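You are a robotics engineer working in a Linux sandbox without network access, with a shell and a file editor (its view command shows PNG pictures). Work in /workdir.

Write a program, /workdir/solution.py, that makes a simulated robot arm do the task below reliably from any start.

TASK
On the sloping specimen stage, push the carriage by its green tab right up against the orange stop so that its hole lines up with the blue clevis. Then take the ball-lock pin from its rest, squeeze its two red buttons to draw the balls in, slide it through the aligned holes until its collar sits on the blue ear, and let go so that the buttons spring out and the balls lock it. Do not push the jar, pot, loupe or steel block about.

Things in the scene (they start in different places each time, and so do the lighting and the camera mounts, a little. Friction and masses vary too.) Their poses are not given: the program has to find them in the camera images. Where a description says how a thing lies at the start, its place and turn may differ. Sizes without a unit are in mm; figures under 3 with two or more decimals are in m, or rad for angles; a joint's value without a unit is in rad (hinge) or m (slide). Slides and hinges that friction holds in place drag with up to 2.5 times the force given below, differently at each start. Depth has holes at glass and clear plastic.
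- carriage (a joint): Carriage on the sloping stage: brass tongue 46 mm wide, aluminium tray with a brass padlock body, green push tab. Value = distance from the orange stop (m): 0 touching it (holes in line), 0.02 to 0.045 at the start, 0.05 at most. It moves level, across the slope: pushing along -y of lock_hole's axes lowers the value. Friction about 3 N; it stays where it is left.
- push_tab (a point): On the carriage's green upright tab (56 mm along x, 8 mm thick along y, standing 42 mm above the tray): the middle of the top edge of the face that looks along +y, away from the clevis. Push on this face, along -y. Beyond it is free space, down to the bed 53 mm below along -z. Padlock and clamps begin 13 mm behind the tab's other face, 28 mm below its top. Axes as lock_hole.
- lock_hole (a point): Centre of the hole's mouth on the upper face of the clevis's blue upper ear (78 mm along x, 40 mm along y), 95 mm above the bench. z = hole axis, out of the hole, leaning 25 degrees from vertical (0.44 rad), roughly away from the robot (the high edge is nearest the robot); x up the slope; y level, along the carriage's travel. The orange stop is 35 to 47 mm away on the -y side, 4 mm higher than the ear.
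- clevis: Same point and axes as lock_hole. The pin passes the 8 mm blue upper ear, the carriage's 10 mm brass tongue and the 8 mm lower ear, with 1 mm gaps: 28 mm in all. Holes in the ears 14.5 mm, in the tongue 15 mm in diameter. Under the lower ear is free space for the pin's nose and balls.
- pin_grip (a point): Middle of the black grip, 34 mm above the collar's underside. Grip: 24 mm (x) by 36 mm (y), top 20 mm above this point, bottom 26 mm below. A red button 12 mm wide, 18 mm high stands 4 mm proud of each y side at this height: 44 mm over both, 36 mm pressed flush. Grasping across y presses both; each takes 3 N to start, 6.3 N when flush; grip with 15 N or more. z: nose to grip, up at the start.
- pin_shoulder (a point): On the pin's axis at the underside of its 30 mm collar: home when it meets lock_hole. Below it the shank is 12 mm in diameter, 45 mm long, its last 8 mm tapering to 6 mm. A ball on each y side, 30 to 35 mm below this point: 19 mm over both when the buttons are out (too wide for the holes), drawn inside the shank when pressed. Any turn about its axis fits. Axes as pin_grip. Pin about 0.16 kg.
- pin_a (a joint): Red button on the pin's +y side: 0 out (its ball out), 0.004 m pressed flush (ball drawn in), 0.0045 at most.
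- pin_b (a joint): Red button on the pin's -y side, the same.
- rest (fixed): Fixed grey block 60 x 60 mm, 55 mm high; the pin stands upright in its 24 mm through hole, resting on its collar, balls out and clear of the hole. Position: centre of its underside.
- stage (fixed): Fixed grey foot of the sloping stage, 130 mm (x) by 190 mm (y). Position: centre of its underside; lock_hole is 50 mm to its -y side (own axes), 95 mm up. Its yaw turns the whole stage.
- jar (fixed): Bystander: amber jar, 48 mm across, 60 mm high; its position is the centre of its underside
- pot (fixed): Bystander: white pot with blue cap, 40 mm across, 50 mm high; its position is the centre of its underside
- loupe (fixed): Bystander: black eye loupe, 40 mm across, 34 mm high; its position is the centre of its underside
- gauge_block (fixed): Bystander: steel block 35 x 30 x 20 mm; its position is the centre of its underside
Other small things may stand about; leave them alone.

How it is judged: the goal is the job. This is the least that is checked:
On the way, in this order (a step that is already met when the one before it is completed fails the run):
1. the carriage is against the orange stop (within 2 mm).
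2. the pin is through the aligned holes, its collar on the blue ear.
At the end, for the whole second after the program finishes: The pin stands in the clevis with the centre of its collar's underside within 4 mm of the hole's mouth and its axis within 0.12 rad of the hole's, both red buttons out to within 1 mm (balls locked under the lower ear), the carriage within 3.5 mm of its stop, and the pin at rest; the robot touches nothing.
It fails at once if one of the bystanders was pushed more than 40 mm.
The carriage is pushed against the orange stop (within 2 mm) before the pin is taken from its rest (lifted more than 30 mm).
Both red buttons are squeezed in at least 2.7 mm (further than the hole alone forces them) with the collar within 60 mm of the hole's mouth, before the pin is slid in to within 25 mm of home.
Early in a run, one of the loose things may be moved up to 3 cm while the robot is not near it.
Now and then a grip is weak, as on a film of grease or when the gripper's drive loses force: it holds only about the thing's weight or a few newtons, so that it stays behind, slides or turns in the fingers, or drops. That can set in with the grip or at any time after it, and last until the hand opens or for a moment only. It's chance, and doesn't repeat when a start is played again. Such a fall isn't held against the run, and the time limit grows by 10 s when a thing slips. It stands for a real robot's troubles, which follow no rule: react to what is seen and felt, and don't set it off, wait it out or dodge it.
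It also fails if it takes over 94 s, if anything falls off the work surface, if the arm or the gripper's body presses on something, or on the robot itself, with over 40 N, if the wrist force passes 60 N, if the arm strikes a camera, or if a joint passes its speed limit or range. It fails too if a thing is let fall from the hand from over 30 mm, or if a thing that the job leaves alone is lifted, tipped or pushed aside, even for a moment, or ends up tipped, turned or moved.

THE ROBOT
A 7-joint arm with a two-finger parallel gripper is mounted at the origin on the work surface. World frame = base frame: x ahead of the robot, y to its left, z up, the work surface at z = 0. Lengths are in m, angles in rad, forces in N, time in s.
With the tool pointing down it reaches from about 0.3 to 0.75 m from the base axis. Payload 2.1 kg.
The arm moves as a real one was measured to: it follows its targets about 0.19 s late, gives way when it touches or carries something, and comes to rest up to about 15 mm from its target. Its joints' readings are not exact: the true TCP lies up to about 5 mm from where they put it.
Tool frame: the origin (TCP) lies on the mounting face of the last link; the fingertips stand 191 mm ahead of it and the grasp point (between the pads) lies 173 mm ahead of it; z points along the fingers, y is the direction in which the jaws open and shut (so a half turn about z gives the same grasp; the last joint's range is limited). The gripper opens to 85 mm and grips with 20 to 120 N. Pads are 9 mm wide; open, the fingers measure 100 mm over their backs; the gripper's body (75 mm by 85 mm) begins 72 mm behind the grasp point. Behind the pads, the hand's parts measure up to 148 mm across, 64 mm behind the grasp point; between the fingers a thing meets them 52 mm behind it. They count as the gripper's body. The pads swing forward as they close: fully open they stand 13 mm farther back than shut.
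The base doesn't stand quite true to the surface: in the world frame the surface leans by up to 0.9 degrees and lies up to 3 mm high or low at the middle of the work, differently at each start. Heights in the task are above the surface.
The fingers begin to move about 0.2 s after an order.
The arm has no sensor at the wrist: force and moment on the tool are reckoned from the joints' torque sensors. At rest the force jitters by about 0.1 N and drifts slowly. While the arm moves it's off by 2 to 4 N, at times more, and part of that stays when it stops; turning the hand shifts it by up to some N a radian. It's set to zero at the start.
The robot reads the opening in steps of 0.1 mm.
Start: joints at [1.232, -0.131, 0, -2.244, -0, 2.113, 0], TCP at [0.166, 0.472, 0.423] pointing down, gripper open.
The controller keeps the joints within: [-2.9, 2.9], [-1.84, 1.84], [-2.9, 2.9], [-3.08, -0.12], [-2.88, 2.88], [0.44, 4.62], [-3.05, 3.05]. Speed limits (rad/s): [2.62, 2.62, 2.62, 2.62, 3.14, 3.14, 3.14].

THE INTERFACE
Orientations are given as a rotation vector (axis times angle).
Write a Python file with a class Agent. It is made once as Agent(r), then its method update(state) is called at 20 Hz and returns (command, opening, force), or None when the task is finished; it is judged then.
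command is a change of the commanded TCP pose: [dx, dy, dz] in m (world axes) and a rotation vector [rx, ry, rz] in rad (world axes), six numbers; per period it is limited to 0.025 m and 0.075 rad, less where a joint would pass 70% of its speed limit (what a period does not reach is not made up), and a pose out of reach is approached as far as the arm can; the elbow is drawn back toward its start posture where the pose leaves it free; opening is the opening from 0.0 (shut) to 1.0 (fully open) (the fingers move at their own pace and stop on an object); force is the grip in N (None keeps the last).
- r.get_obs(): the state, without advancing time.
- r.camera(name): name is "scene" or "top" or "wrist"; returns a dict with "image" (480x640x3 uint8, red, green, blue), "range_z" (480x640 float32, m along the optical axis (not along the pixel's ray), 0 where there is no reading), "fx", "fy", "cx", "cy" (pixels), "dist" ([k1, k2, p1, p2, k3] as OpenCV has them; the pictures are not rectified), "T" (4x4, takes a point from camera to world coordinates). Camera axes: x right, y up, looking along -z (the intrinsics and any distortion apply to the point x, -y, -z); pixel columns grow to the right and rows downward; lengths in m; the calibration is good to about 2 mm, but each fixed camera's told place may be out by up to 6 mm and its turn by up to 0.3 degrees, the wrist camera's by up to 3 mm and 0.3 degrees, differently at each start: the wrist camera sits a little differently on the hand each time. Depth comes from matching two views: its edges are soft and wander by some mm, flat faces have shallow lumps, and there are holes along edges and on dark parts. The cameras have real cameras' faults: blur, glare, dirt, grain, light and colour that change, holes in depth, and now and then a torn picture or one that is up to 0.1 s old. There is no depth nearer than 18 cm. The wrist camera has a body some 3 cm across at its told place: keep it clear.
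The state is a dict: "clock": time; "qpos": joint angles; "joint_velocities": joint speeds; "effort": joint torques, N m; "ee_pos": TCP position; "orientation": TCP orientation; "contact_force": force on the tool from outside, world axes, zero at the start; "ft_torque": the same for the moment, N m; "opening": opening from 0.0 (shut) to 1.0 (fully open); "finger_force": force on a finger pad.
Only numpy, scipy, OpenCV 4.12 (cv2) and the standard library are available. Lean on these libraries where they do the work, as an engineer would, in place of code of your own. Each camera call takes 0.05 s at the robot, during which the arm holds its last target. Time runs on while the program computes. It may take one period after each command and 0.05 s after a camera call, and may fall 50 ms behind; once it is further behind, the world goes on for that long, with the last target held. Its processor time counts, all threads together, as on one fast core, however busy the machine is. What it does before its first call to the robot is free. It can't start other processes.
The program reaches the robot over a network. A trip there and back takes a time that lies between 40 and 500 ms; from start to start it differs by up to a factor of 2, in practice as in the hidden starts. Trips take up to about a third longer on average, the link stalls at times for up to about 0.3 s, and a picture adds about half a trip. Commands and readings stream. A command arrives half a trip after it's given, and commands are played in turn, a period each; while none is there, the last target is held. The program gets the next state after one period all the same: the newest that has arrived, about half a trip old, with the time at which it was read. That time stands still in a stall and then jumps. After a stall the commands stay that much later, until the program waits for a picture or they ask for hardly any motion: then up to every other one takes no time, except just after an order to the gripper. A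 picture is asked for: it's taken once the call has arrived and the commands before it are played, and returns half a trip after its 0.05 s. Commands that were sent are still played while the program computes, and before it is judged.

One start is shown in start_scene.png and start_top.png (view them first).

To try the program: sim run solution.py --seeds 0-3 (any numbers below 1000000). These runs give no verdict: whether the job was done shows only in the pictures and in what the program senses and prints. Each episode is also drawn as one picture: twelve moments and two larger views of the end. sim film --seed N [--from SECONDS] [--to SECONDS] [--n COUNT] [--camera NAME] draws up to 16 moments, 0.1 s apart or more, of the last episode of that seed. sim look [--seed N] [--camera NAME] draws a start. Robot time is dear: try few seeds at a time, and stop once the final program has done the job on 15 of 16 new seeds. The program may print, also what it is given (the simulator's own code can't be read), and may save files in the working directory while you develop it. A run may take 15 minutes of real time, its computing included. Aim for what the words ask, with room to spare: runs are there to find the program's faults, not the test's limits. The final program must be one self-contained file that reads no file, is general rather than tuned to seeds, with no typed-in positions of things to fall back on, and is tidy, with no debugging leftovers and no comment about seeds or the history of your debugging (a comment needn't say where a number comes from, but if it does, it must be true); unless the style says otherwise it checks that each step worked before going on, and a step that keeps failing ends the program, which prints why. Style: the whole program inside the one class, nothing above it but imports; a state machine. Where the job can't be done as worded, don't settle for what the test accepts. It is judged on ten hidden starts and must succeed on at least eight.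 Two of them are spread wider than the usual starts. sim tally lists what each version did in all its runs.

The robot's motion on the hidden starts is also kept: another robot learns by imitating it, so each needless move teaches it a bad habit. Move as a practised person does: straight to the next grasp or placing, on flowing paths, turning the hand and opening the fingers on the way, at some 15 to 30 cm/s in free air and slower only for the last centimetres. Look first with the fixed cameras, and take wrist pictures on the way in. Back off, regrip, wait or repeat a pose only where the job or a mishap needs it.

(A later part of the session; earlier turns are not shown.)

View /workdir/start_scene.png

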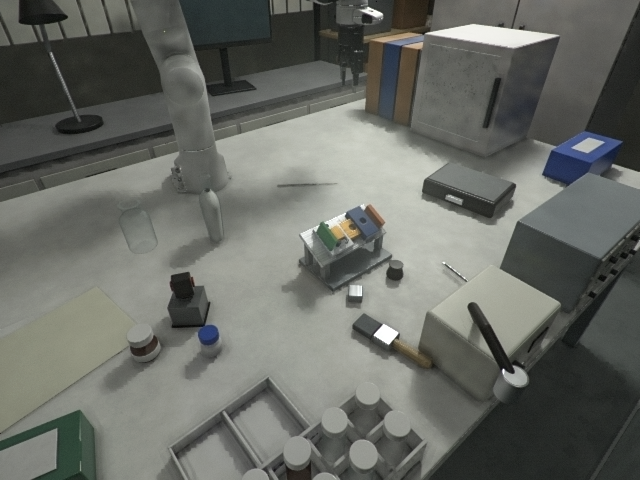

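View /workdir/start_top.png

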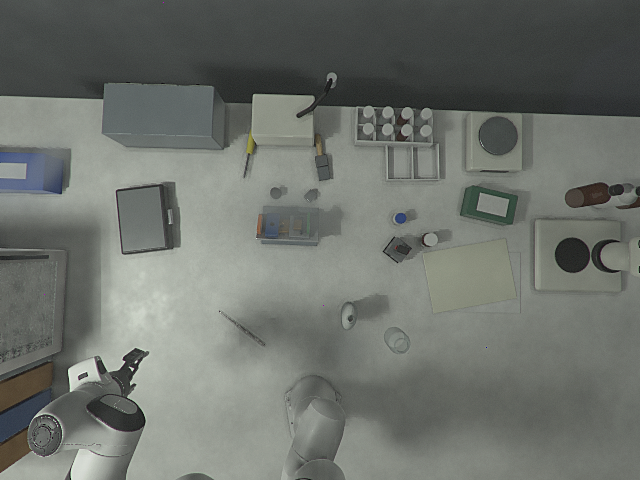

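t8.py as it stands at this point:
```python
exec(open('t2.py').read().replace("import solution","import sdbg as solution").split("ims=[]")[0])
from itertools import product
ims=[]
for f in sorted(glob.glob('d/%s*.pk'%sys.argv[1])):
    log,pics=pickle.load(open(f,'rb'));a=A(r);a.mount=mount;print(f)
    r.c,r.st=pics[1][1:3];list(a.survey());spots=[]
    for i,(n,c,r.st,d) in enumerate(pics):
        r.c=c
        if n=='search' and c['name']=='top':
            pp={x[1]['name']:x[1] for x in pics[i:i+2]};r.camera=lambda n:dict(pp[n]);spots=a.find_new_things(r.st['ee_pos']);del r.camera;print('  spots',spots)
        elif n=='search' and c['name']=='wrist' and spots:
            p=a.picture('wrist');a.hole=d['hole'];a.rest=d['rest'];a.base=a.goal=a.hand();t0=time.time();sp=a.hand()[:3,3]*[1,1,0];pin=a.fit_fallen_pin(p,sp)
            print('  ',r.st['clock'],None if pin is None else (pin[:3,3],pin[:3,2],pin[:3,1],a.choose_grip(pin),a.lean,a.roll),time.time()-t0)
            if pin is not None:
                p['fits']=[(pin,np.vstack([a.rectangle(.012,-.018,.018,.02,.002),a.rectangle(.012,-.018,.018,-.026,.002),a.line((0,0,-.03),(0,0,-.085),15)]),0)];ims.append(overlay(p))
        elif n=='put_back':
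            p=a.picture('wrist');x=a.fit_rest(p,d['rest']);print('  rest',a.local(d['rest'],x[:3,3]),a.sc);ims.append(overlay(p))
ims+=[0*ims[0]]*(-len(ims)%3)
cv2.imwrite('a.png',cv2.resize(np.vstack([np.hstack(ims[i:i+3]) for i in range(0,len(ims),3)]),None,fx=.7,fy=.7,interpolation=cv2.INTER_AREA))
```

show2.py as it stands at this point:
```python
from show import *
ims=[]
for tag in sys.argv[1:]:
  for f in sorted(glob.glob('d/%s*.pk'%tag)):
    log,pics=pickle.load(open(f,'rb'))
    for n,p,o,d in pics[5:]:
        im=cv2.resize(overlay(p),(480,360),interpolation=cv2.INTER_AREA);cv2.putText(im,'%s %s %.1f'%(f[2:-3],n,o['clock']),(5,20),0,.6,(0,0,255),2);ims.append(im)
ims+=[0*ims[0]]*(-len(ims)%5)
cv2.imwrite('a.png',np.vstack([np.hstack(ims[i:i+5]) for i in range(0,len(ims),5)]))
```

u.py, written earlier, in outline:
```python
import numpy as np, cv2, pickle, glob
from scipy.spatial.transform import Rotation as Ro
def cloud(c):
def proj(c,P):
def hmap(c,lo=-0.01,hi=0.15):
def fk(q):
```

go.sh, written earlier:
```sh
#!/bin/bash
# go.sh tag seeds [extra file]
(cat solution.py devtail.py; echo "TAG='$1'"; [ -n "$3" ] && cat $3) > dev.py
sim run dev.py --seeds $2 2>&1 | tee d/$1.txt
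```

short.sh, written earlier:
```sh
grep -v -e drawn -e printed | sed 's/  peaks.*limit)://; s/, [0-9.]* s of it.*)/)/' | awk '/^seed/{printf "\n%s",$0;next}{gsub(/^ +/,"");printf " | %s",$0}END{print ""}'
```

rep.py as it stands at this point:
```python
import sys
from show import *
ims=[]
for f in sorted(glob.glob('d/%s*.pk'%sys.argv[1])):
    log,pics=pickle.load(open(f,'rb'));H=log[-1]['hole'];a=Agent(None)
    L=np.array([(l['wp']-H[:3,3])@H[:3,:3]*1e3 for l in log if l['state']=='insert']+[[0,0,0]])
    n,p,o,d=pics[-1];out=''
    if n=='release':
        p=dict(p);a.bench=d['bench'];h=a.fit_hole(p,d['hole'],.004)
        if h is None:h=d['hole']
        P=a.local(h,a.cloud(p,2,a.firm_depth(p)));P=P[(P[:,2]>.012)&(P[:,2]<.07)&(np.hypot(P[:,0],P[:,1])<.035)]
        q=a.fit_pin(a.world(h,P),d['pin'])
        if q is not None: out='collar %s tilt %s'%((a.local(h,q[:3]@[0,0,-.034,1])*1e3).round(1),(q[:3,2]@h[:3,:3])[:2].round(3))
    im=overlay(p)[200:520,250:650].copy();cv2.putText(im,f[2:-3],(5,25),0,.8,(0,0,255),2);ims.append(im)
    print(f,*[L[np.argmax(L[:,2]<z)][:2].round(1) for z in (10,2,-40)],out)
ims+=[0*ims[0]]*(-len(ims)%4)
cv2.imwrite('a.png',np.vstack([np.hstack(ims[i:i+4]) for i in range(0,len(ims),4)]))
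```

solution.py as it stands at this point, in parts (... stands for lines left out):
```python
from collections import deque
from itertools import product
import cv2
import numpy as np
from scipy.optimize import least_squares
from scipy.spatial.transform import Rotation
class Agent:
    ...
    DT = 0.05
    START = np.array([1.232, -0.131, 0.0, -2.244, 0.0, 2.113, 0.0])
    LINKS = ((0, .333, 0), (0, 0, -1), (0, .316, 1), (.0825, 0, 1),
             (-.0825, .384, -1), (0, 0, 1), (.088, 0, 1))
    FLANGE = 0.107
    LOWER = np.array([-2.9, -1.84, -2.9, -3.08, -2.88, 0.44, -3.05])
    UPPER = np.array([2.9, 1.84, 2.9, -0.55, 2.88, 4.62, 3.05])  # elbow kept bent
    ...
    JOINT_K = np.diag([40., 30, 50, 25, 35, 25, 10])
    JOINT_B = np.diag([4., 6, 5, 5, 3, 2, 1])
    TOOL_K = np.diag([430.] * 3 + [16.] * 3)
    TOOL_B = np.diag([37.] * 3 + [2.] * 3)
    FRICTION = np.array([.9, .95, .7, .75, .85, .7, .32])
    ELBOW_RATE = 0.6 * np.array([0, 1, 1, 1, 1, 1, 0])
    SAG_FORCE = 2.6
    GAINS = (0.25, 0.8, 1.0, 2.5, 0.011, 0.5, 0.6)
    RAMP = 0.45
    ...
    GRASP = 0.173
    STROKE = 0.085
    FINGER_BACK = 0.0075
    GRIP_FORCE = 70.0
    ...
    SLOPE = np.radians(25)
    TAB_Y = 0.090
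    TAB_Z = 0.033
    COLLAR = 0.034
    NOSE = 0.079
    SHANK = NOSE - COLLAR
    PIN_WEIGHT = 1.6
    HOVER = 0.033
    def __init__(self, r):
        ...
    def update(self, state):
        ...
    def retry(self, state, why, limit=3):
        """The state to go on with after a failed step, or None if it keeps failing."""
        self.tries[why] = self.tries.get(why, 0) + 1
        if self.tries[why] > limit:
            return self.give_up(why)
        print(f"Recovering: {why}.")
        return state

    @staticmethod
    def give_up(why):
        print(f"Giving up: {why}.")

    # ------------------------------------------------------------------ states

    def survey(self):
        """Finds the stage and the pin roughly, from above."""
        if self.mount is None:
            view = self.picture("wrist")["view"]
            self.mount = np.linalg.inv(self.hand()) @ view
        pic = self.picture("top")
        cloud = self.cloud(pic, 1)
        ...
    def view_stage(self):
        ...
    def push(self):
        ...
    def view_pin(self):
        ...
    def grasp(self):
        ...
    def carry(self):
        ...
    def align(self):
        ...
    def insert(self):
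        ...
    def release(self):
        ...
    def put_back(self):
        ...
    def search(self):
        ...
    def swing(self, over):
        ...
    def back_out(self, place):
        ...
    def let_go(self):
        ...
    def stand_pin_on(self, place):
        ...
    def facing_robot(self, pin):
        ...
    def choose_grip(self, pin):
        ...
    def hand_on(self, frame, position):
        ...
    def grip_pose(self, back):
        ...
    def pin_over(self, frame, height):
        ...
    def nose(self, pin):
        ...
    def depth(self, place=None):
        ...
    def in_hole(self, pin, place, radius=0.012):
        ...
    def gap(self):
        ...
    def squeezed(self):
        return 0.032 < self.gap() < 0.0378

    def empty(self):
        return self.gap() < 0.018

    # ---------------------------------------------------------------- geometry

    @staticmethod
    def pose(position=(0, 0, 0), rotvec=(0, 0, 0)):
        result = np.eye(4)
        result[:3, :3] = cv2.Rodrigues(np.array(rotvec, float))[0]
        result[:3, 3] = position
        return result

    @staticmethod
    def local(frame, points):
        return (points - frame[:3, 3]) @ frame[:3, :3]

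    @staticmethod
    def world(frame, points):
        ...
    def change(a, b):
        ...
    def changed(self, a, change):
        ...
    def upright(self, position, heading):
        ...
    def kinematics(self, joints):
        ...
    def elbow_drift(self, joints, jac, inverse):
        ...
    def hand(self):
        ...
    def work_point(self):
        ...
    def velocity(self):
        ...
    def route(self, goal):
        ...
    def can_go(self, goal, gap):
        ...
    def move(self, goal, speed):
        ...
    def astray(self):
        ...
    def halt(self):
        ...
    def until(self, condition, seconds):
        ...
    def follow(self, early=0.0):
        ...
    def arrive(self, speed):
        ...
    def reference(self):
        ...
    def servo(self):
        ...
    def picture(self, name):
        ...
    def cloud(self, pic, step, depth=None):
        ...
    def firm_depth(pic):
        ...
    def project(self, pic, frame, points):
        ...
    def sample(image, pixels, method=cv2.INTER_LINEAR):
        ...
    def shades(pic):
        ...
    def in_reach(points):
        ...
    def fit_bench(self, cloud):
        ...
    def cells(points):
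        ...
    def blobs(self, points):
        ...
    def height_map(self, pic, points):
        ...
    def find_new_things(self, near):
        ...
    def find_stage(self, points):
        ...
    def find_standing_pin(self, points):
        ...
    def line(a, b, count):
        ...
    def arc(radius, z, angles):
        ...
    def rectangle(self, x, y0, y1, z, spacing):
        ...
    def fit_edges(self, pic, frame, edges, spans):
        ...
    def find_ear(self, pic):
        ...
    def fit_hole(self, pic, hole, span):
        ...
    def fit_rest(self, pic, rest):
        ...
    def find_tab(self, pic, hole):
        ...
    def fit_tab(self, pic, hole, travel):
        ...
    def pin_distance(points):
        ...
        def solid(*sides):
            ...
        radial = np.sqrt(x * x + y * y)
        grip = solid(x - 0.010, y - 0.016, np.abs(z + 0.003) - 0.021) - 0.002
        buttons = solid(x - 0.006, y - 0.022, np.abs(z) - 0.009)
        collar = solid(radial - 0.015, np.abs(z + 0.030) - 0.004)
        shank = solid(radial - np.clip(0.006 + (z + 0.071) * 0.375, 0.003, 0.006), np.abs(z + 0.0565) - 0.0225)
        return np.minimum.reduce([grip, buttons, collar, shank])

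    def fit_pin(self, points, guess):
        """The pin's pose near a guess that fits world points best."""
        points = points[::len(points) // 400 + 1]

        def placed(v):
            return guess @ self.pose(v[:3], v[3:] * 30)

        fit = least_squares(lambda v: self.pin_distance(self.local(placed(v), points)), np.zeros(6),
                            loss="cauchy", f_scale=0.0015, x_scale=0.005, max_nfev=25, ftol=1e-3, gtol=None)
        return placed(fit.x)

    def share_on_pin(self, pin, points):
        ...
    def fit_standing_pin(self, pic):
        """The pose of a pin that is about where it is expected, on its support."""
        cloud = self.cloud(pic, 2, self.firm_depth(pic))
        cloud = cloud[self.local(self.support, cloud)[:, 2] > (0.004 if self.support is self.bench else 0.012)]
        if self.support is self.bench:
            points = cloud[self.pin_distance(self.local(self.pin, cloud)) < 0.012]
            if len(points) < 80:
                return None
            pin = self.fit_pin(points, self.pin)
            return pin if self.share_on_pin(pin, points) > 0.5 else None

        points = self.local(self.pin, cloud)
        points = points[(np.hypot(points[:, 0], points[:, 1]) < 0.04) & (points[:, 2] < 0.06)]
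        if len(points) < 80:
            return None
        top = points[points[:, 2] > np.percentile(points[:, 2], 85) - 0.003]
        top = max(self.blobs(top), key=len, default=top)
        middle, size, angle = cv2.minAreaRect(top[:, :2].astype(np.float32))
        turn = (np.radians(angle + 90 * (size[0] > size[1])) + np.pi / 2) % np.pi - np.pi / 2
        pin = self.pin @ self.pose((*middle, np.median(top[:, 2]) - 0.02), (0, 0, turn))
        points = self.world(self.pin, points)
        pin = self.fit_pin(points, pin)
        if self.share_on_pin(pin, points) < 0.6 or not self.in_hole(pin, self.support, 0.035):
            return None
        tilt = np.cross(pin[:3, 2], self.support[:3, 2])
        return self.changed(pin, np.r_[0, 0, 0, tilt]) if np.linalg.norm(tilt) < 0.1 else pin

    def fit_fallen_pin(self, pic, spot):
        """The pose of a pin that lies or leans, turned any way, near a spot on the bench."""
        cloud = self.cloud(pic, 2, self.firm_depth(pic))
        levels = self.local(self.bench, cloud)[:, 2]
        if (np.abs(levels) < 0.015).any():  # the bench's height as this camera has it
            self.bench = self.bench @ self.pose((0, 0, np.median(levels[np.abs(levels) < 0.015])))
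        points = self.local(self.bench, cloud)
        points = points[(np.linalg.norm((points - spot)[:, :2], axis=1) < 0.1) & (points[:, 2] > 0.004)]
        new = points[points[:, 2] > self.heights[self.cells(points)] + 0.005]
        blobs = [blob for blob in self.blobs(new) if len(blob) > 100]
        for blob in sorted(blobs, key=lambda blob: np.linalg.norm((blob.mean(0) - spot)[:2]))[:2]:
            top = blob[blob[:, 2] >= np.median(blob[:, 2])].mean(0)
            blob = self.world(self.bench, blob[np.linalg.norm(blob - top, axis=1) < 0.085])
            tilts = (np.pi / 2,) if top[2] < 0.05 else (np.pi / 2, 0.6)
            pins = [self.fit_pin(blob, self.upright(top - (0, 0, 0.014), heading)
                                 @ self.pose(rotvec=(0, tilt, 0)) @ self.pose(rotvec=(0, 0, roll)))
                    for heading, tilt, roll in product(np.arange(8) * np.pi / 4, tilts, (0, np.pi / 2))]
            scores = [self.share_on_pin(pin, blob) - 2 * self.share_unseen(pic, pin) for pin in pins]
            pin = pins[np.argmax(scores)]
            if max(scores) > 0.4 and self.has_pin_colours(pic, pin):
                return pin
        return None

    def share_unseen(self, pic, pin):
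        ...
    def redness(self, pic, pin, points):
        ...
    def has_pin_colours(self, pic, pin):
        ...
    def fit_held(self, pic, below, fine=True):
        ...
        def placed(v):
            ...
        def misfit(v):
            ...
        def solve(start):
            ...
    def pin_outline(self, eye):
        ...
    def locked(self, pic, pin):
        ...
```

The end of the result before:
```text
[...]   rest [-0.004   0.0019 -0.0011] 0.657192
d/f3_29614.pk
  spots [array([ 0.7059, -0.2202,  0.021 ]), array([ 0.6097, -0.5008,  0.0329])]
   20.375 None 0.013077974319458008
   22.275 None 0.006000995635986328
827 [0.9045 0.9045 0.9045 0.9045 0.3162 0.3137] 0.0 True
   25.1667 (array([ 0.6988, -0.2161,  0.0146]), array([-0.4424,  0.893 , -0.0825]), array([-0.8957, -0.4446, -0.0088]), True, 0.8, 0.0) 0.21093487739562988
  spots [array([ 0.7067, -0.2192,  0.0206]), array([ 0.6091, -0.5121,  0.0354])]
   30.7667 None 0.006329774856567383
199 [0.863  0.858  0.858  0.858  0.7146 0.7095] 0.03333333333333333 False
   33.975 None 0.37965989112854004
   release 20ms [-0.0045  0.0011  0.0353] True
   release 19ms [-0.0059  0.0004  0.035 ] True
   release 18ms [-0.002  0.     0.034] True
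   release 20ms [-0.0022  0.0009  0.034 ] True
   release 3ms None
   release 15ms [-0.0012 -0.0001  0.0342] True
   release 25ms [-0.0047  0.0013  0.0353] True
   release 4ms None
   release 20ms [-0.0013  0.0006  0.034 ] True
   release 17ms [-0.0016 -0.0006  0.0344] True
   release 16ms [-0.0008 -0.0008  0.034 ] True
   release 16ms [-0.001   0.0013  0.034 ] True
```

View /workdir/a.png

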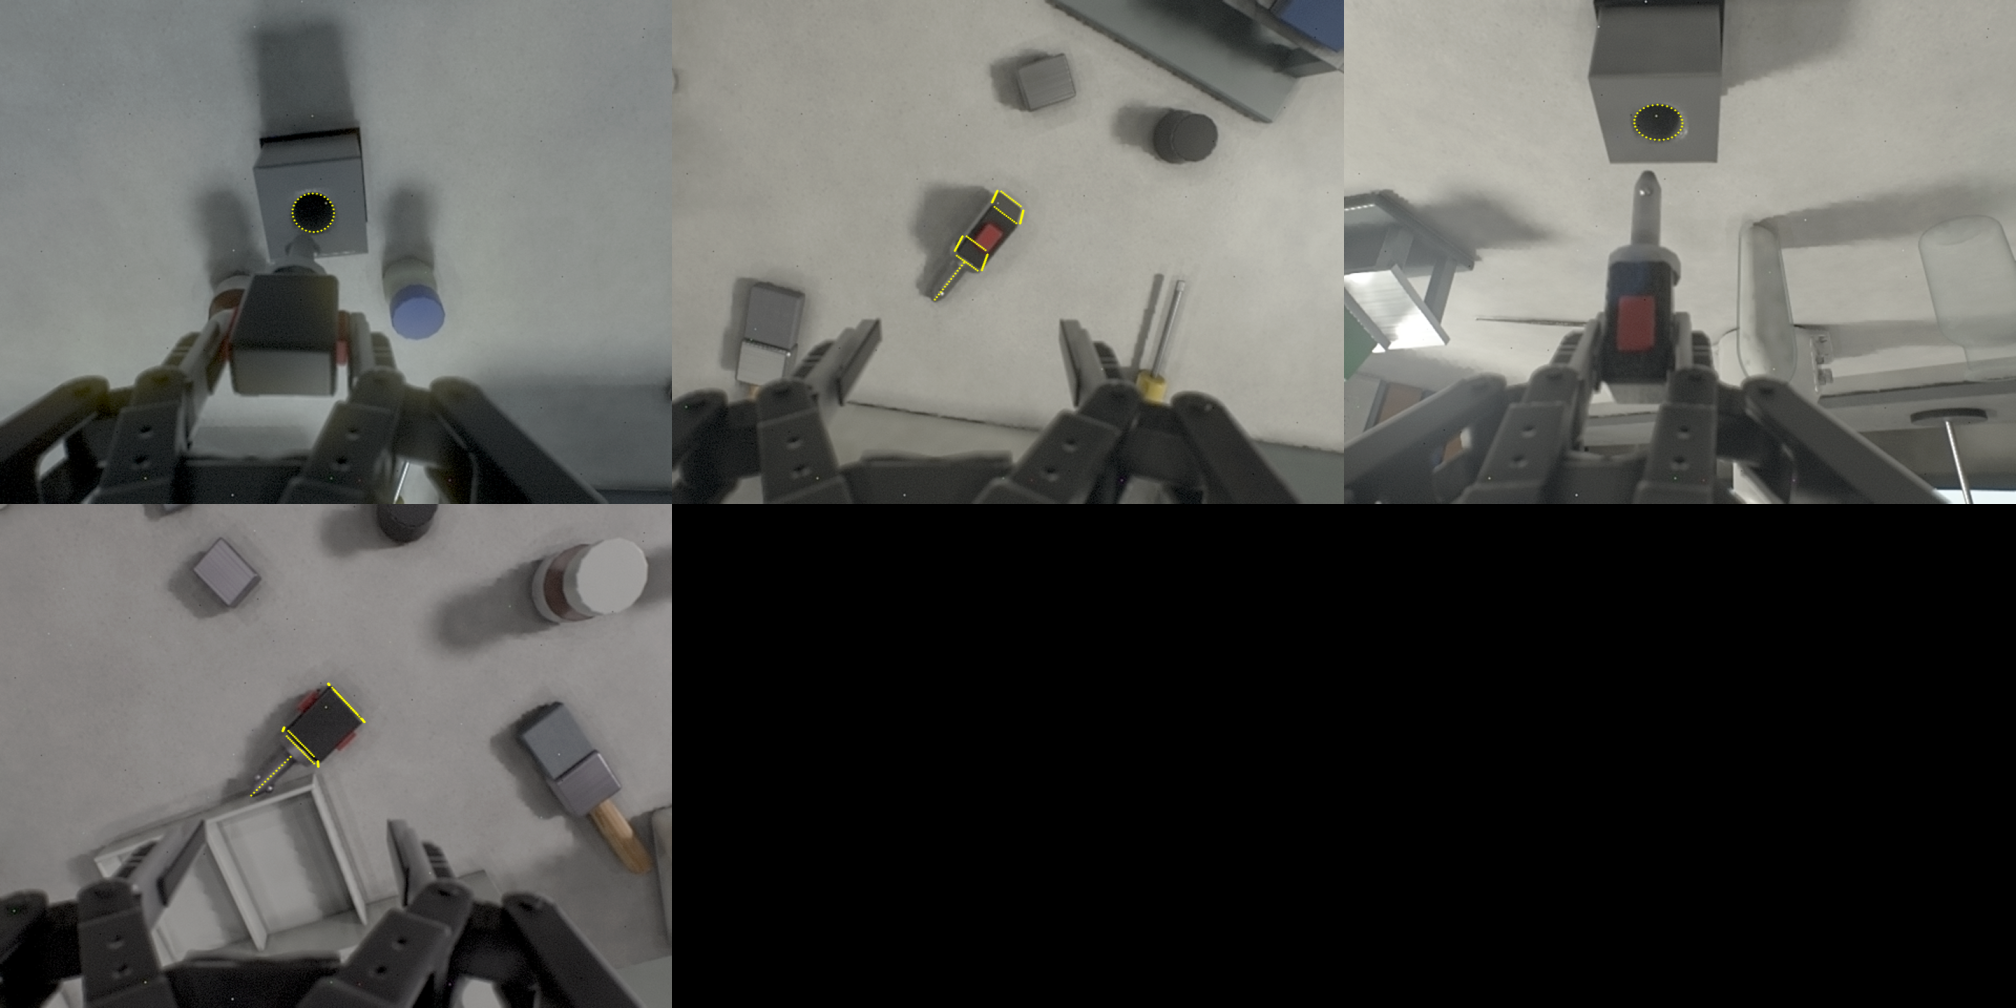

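```bash
cd /workdir; python3 - <<'E'
s=open('solution.py').read()
def rep(a,b):
    global s
    assert s.count(a)==1,(s.count(a),a)
    s=s.replace(a,b)
rep("""        cloud = self.cloud(pic, 2, self.firm_depth(pic))
        levels""","""        cloud = self.pin_cloud(pic)
        levels""")
rep("""        cloud = self.cloud(pic, 2, self.firm_depth(pic))
        cloud = cloud[""","""        cloud = self.pin_cloud(pic)
        cloud = cloud[""")
rep('''    @staticmethod
    def firm_depth(pic):
        """Depth without the points that trail off the edges of things."""
        depth = cv2.medianBlur(pic["range_z"], 3)
        return depth * (cv2.morphologyEx(depth, cv2.MORPH_GRADIENT, np.ones((3, 3))) < 0.007)

''','')
rep('''    def fit_pin(self''','''    def pin_cloud(self, pic):
        """World points without the rest, and without those that trail off the edges of things."""
        depth = cv2.medianBlur(pic["range_z"], 3)
        cloud = self.cloud(pic, 2, depth * (cv2.morphologyEx(depth, cv2.MORPH_GRADIENT, np.ones((3, 3))) < 0.007))
        x, y, z = self.local(self.rest, cloud).T
        return cloud[(np.hypot(x, y) > 0.047) | (z > 0.006)]

    def fit_pin(self''')
open('solution.py','w').write(s)
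E
sed -i "s/a.cloud(p,2,a.firm_depth(p))/a.pin_cloud(p)/; s/a.bench=d\['bench'\];/a.bench=d['bench'];a.rest=d['rest'];/" rep.py
sed 's/            pin = pins\[np.argmax(scores)\]/&; print(len(blob), np.sort(scores)[::-1][:6], self.share_unseen(pic,pin),self.has_pin_colours(pic,pin))/' solution.py > sdbg.py;  OMP_NUM_THREADS=1 python3 t8.py f2
cat > inj.sh <<'E'
(echo "STATE='$3';TICK=$4;HOLD=$5;GAP=$6;MASK=$7"; cat fault.py $8) > x.py; ./go.sh $1 $2 x.py | bash short.sh
E
bash inj.sh g2 1 carry 22 400 .0425 0;  bash inj.sh g3 2,4,8 carry 24 6 .055 1
```

```text
d/f2_28425.pk
  rest [-0.0002 -0.0009 -0.0004] 0.7629968
  spots [array([0.543 , 0.1979, 0.0954]), array([0.5253, 0.1645, 0.0447]), array([0.6049, 0.1139, 0.0157]), array([0.5108, 0.4829, 0.0272]), array([ 0.5086, -0.3302,  0.0118]), array([ 0.8092, -0.0069,  0.0161])]
1084 [0.9972 0.9972 0.9972 0.9972 0.9972 0.9972] 0.0 True
   23.675 (array([0.5491, 0.1999, 0.0985]), array([0.5706, 0.2733, 0.7744]), array([-0.4903,  0.8699,  0.0542]), True, np.float64(0.24), 0.0) 0.4202880859375

seed 1: ran (35.27 s) | {'wrist_N': 12.4, 'joint_speed': 0.33} | log g2_1404 | 0.42 view_stage | 4.58 push | 7.87 view_pin | 10.69 grasp | 12.48 carry | INJECT 13.53 | Recovering: the grip let the buttons out. | 13.93 put_back | Recovering: the pin did not go into its rest. | 23.56 view_pin | 24.37 grasp | 26.11 carry | 29.00 align | 29.62 insert | 32.17 release | Done: the pin is home and its buttons are out. | 33.84 None | 1 run

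seed 2: ran (43.27 s) | {'wrist_N': 12.53, 'joint_speed': 0.33} | log g3_2493 | 0.49 view_stage | 3.10 push | 6.46 view_pin | 8.47 grasp | 10.47 carry | INJECT 11.62 | Recovering: the pin slipped from the hand. | 12.62 search | 15.38 view_pin | 18.97 grasp | 20.92 carry | Recovering: the pin slipped from the hand. | 21.68 search | 27.08 view_pin | 30.94 grasp | 32.77 carry | 36.55 align | 37.09 insert | 40.08 release | Done: the pin is home and its buttons are out. | 41.83 None
seed 4: ran (22.22 s) | {'wrist_N': 14.01, 'joint_speed': 0.33} | log g3_2494 | 0.36 view_stage | 2.96 push | 6.34 view_pin | 8.88 grasp | 10.62 carry | INJECT 11.78 | Recovering: the pin slipped from the hand. | 12.68 search | Giving up: the pin is nowhere to be seen. | 20.77 None
seed 8: ran (22.16 s) | {'wrist_N': 11.96, 'joint_speed': 0.5} | log g3_2492 | 0.53 view_stage | 3.91 push | 7.24 view_pin | 8.88 grasp | 10.76 carry | INJECT 11.90 | Recovering: the grip let the buttons out. | 12.81 put_back | Recovering: the pin slipped from the hand. | 15.87 search | Giving up: the hand cannot get at the fallen pin. | 20.52 None | 3 run
```

```bash
cd /workdir; python3 show2.py g3; python3 - <<'E'
from u import *
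log,pics=pickle.load(open('d/g3_2493.pk','rb'))
for l in log:
  if 20.3<l['st']['clock']<21.8:print('%.2f'%l['st']['clock'],l['state'],(l['wp']*1e3).round(),l['st']['contact_force'].round(1),round(l['st']['opening']*85,1),round(l['st']['finger_force'],1))
for n,p,o,d in pics:
  if 'held' in d: print(n,d['held'][:3,3],d['pin'][:3,3],d['pin'][:3,2],d['lean'])
log,pics=pickle.load(open(glob.glob('d/g2*.pk')[0],'rb'));R=pics[-1][3]['rest']
for l in log[::3]:
  if l['state']=='put_back' and l['st']['clock']>16.3:print('%.2f'%l['st']['clock'],((l['wp']-R[:3,3])*1e3).round(),l['st']['contact_force'].round(1))
E
sim film --seed 2 --from 19.5 --to 22 --n 12 --camera wrist
```

View /workdir/a.png

View /workdir/pics/part_5_2.png

```text
20.32 grasp [677. 160.  16.] [-3.6  1.  -0.5] 70.0 0.0
20.38 grasp [677. 161.  14.] [-3.5  1.2 -1.1] 70.0 0.0
20.43 grasp [678. 161.  14.] [-3.7  0.2 -0.6] 70.0 0.0
20.48 grasp [678. 161.  14.] [-3.8  0.5 -0.1] 70.0 0.0
20.52 grasp [678. 161.  14.] [-3.9  0.5 -0.6] 70.0 0.0
20.56 grasp [679. 161.  15.] [-3.5  0.7 -0.7] 70.0 0.0
20.62 grasp [679. 161.  15.] [-3.9  0.6 -0.9] 70.0 0.0
20.68 grasp [680. 161.  16.] [-3.7  0.9 -0.8] 68.6 0.0
20.73 grasp [680. 160.  16.] [-3.5  0.8 -1. ] 61.6 0.0
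20.77 grasp [681. 160.  16.] [-3.8  0.9 -0.9] 54.1 0.0
20.82 grasp [681. 160.  16.] [-4.   0.8 -0.7] 46.7 0.0
20.88 grasp [681. 160.  16.] [-4.4  0.1  2.7] 39.3 4.5
20.92 carry [721. 228.  17.] [-4.   1.1  1.1] 33.8 63.0
20.98 carry [721. 228.  17.] [-3.7  1.4 -1.5] 33.5 70.6
21.02 carry [721. 228.  17.] [-3.3  1.5 -1.4] 33.5 70.7
21.06 carry [721. 228.  17.] [-3.8  1.9 -1.4] 33.5 70.7
21.12 carry [721. 228.  17.] [-3.8  1.6 -1.1] 33.5 70.7
21.18 carry [721. 228.  17.] [-3.6  1.6 -1.8] 34.7 35.1
21.22 carry [721. 228.  17.] [-3.8  1.9 -1.4] 34.8 30.4
21.27 carry [721. 228.  17.] [-3.8  1.4 -1.9] 34.9 29.3
21.32 carry [721. 228.  17.] [-3.6  1.6 -2.4] 34.9 28.9
21.38 carry [720. 228.  18.] [-3.4  1.7 -3.1] 34.9 28.6
21.43 carry [720. 228.  20.] [-3.3  1.8 -3.6] 34.9 27.7
21.47 carry [721. 228.  23.] [-3.8  1.3 -3.4] 34.9 26.1
21.52 carry [721. 228.  28.] [-3.5  1.3 -3.6] 34.9 23.0
21.57 carry [722. 229.  37.] [-3.9  0.6 -3.5] 34.9 16.6
21.62 carry [723. 229.  47.] [-3.2  0.5 -1.8] 28.5 0.0
21.68 search [685. 160.  59.] [-3.2  1.1 -1. ] 16.6 0.0
21.69 search [686. 160.  63.] [-3.3  0.9 -0.7] 12.4 0.0
21.76 search [688. 160.  82.] [-3.1  0.7 -1.1] 0.5 0.0
search [-0.0028  0.      0.0015] [ 0.5065 -0.143   0.0884] [-0.0045 -0.0104  0.9999] 0.24
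search [-0.0028  0.      0.0015] [ 0.5065 -0.143   0.0884] [-0.0045 -0.0104  0.9999] 0.24
search [-0.0028  0.      0.0015] [ 0.5065 -0.143   0.0884] [-0.0045 -0.0104  0.9999] 0.24
view_pin [-0.0028  0.      0.0015] [0.688  0.1601 0.016 ] [-0.4823 -0.8739 -0.0603] 0.8
search [0.0034 0.     0.0036] [0.6806 0.1603 0.012 ] [-0.4877 -0.8708 -0.0618] 0.8
search [0.0034 0.     0.0036] [0.6806 0.1603 0.012 ] [-0.4877 -0.8708 -0.0618] 0.8
search [0.0034 0.     0.0036] [0.6806 0.1603 0.012 ] [-0.4877 -0.8708 -0.0618] 0.8
view_pin [0.0034 0.     0.0036] [0.6891 0.1552 0.0158] [-0.5046 -0.8607 -0.0673] 0.8
align [0.0034 0.     0.0036] [0.6819 0.156  0.012 ] [-0.5043 -0.8614 -0.0615] 0.8
insert [0.0009 0.0002 0.001 ] [0.6819 0.156  0.012 ] [-0.5043 -0.8614 -0.0615] 0.8
release [0.0009 0.0002 0.001 ] [0.5095 0.2911 0.1302] [ 0.4022 -0.1259  0.9069] 0.24
16.32 [ 5. -1. 31.] [-7.6  0.5 -2.8]
16.47 [ 5. -1. 32.] [-7.4  0.1 -2.9]
16.63 [ 4. -0. 33.] [-7.3  0.6 -2.7]
16.78 [ 2. -1. 33.] [-7.5 -0.2 -2.1]
16.93 [ 0. -1. 31.] [-7.2  0.4 -2. ]
17.08 [ 0. -1. 27.] [-7.  -0.  -1.5]
17.23 [ 0. -2. 19.] [-6.8  1.1 -1.5]
17.36 [ 0. -1. 13.] [-6.   0.4 -2.5]
17.51 [ 0. -1.  5.] [-6.2  0.1 -2.3]
17.68 [ 0. -1. -2.] [-6.6  0.6 -2.6]
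17.83 [ 0. -1. -9.] [-6.4  1.7 -1.4]
17.96 [  2.   0. -12.] [-6.9  0.7  1.9]
18.13 [  6.   1. -13.] [-6.7  0.2  4. ]
18.28 [  7.   1. -13.] [-6.2 -0.4  5. ]
18.43 [  7.   1. -13.] [-6.5 -0.4  1.7]
18.58 [  2.   1. -12.] [-6.  -0.1 -3.2]
18.73 [-1.  1. -7.] [-5.9 -0.6 -3.6]
18.88 [-0.  1.  4.] [-6.1 -0.5 -3.2]
19.03 [ 2.  0. 19.] [-6.6 -0.8 -3.1]
19.18 [ 3. -0. 30.] [-6.6 -0.1 -2.1]
19.33 [ 3. -1. 35.] [-5.7 -0.1 -2.5]
19.48 [ 3. -1. 35.] [-5.4 -0.5 -3.1]
19.63 [ 1. -1. 34.] [-5.8 -0.2 -2.9]
20.20 [-6. -4. 35.] [-6.2 -0.6 -2.7]
20.36 [-6. -4. 35.] [-6.4 -0.6 -3. ]
20.49 [-6. -4. 34.] [-6.1 -0.8 -2.7]
20.65 [-4. -3. 34.] [-6.2 -1.5 -2.1]
20.81 [-3. -1. 32.] [-6.8 -1.7 -1.4]
20.96 [-2. -1. 29.] [-6.8 -0.7 -1.9]
21.11 [-1. -1. 25.] [-6.5 -1.1 -1.8]
21.23 [-0. -2. 19.] [-5.7 -0.8 -2.2]
21.41 [-0. -2. 10.] [-6.2  0.1 -1.7]
21.56 [-1. -1.  3.] [-5.8  0.5 -1.3]
21.68 [-1. -1. -2.] [-6.6 -0.  -1.5]
21.86 [ -1.  -0. -10.] [-6.5  1.1 -1.2]
22.00 [ -1.  -0. -17.] [-6.8  0.  -2.4]
22.15 [ -1.  -0. -24.] [-6.5  0.3 -1.9]
22.30 [ -1.  -0. -30.] [-6.3  0.1 -1.4]
22.46 [ -1.  -0. -37.] [-6.5 -0.2 -1.9]
22.61 [ -1.   0. -43.] [-6.9  1.  -1.5]
22.76 [ -0.   1. -46.] [-6.3  0.7 -1.1]
22.91 [ 3.  5. 32.] [-6.3  0.8 -1.2]
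23.04 [ 3.  5. 32.] [-6.7  1.   0.3]
23.21 [ 4.  5. 33.] [-6.3  1.3 -0.6]
23.36 [ 3.  3. 41.] [-6.6  0.6 -2.1]
23.51 [ 5.  1. 65.] [-6.3  0.5 -2. ]
picture: /workdir/pics/part_5_2.png
```

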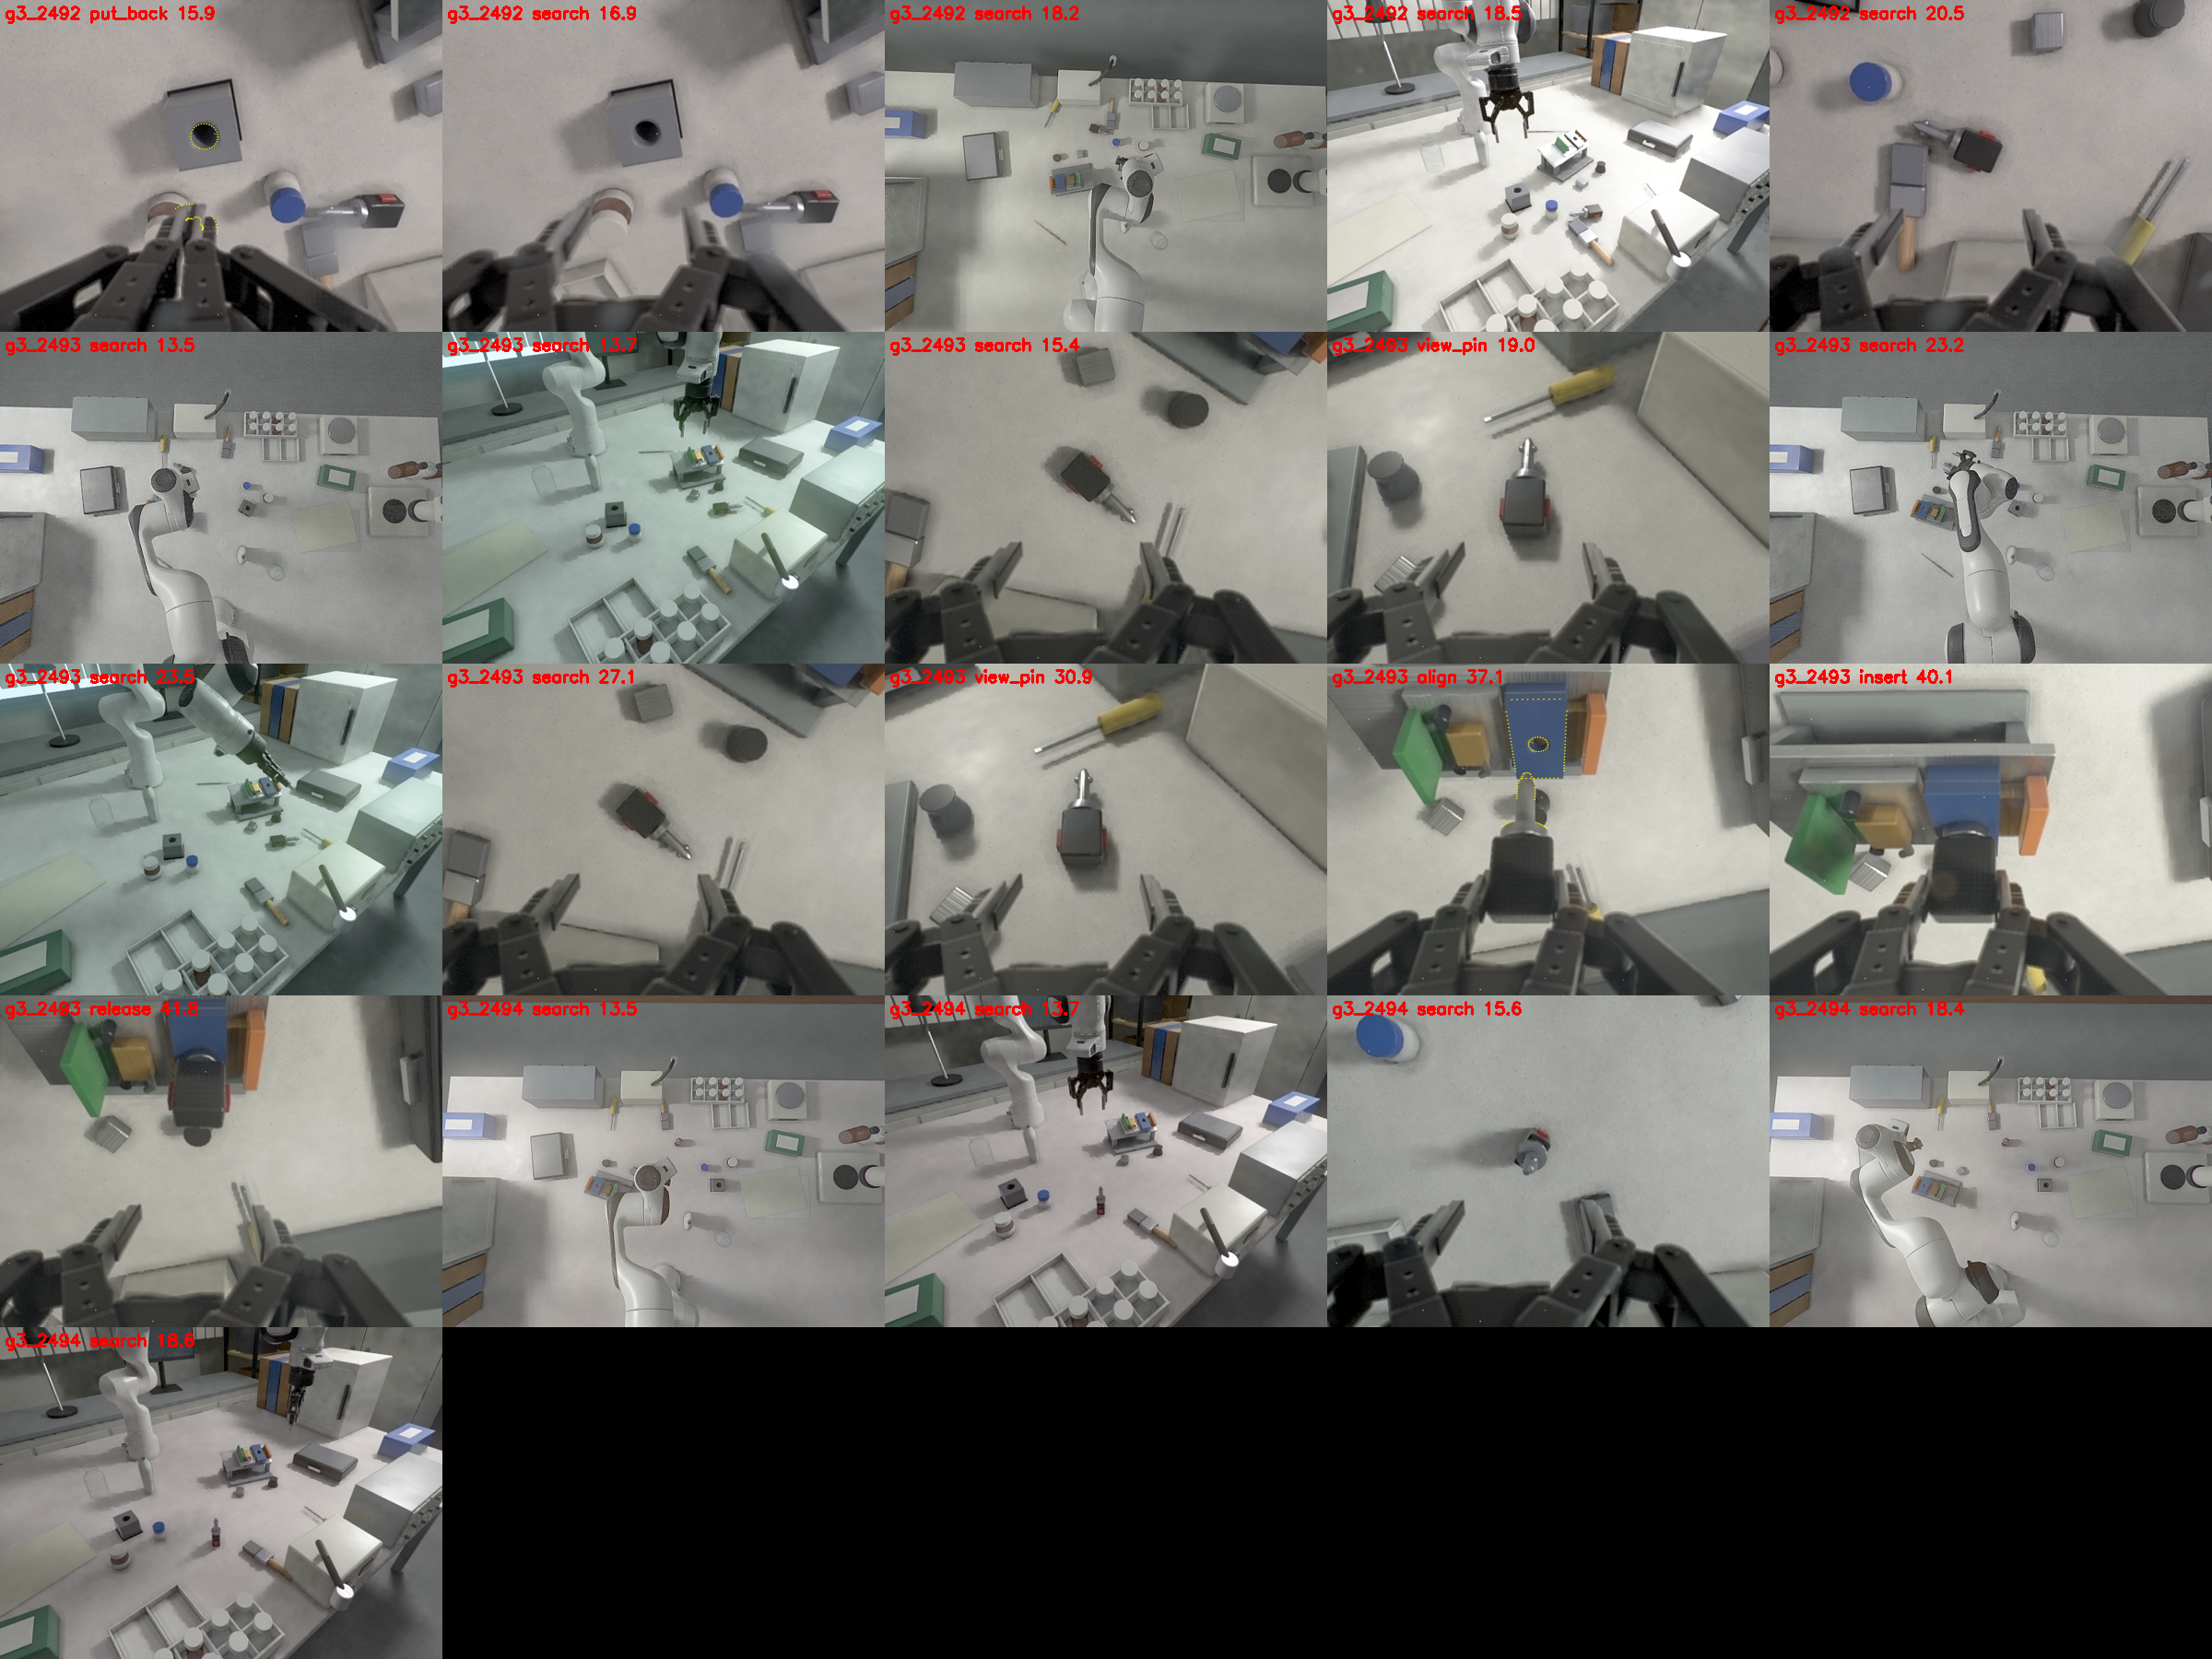

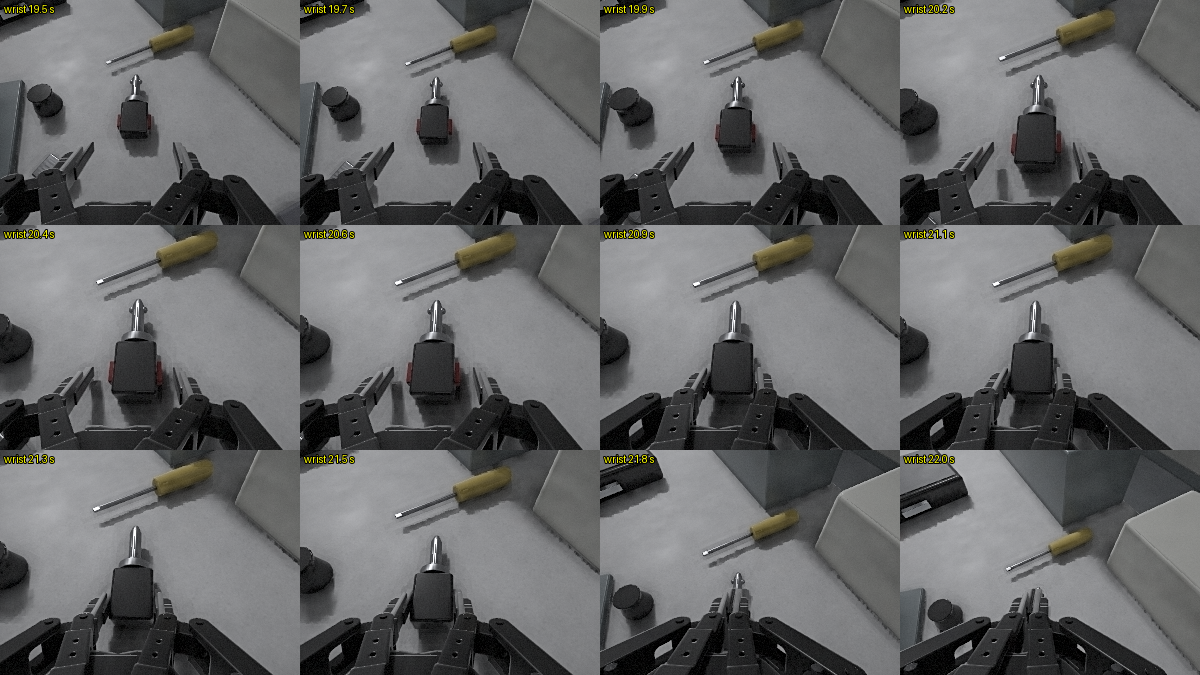

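```bash
cd /workdir; cat > t9.py <<'E'
exec(open('t2.py').read().split("ims=[]")[0])
from itertools import product
log,pics=pickle.load(open(sys.argv[1],'rb'));a=A(r);a.mount=mount
r.c,r.st=pics[1][1:3];list(a.survey());n,r.c,r.st,d=pics[-1];p=a.picture('wrist');a.hole=d['hole'];a.rest=d['rest'];a.base=a.goal=a.hand()
pin=a.fit_fallen_pin(p,a.hand()[:3,3]*[1,1,0]);print(pin)
def can(goal,gap):
    fingers = product((-0.005, 0.005), (-gap / 2 - 0.004, gap / 2 + 0.004), (0.005, -0.015, -0.035))
    knuckles = product((-0.018, 0.018), np.linspace(-0.07, 0.07, 7), (-0.064, -0.09))
    body = product((-0.038, 0, 0.038), (-0.042, 0, 0.042), (-0.075, -0.12, -0.17, -0.22))
    L=np.vstack([*fingers,*knuckles,*body]);P=a.local(a.bench,a.world(goal,L));m=P[:,2]-a.heights[a.cells(P)];print(a.roll,a.lean,L[m.argmin()],P[m.argmin()],m.min().round(4),a.route(goal) is not None);return False
a.can_go=can;a.choose_grip(pin)
E
python3 t9.py d/g3_2492.pk
```

```text
[[-0.0312 -0.9305  0.365   0.7389]
 [-0.0636  0.3663  0.9283  0.0413]
 [-0.9975  0.0058 -0.0706  0.0142]
 [ 0.      0.      0.      1.    ]]
0.0 0.8 [0.005 0.034 0.005] [0.7705 0.0288 0.0114] 0.0114 False
0.0 1.0 [0.005 0.034 0.005] [0.771  0.0301 0.0115] 0.0115 False
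0.0 1.15 [0.005 0.034 0.005] [0.7713 0.031  0.0117] 0.0117 False
```

```bash
cd /workdir; python3 - <<'E'
from u import *
n=0
for f in sorted(glob.glob('d/[abcefg]*_*.pk')):
    log,pics=pickle.load(open(f,'rb'));F=np.array([l['st']['finger_force'] for l in log]);op=np.array([l['op'] for l in log])
    on=np.flatnonzero((F[1:]>55)&(F[:-1]<=55));n+=len(on)
    w=[round(l['st']['clock'],1) for l in log if l['op']==0 and l['state'] in('carry','align','insert') and 10<l['st']['finger_force']<55]
    if w:print(f,w)
print(n)
E
```

```text
d/a_4213.pk [11.9]
d/b_7775.pk [13.3]
d/g2_1404.pk [12.7, 12.8, 12.8, 12.9, 12.9, 13.0, 13.0, 13.1, 13.1, 13.2, 13.2, 13.3, 13.3, 13.4, 13.4, 13.5, 26.1]
d/g3_2493.pk [12.1, 21.2, 21.2, 21.3, 21.3, 21.4, 21.4, 21.5, 21.5, 21.6]
d/g3_2494.pk [12.1]
33
```

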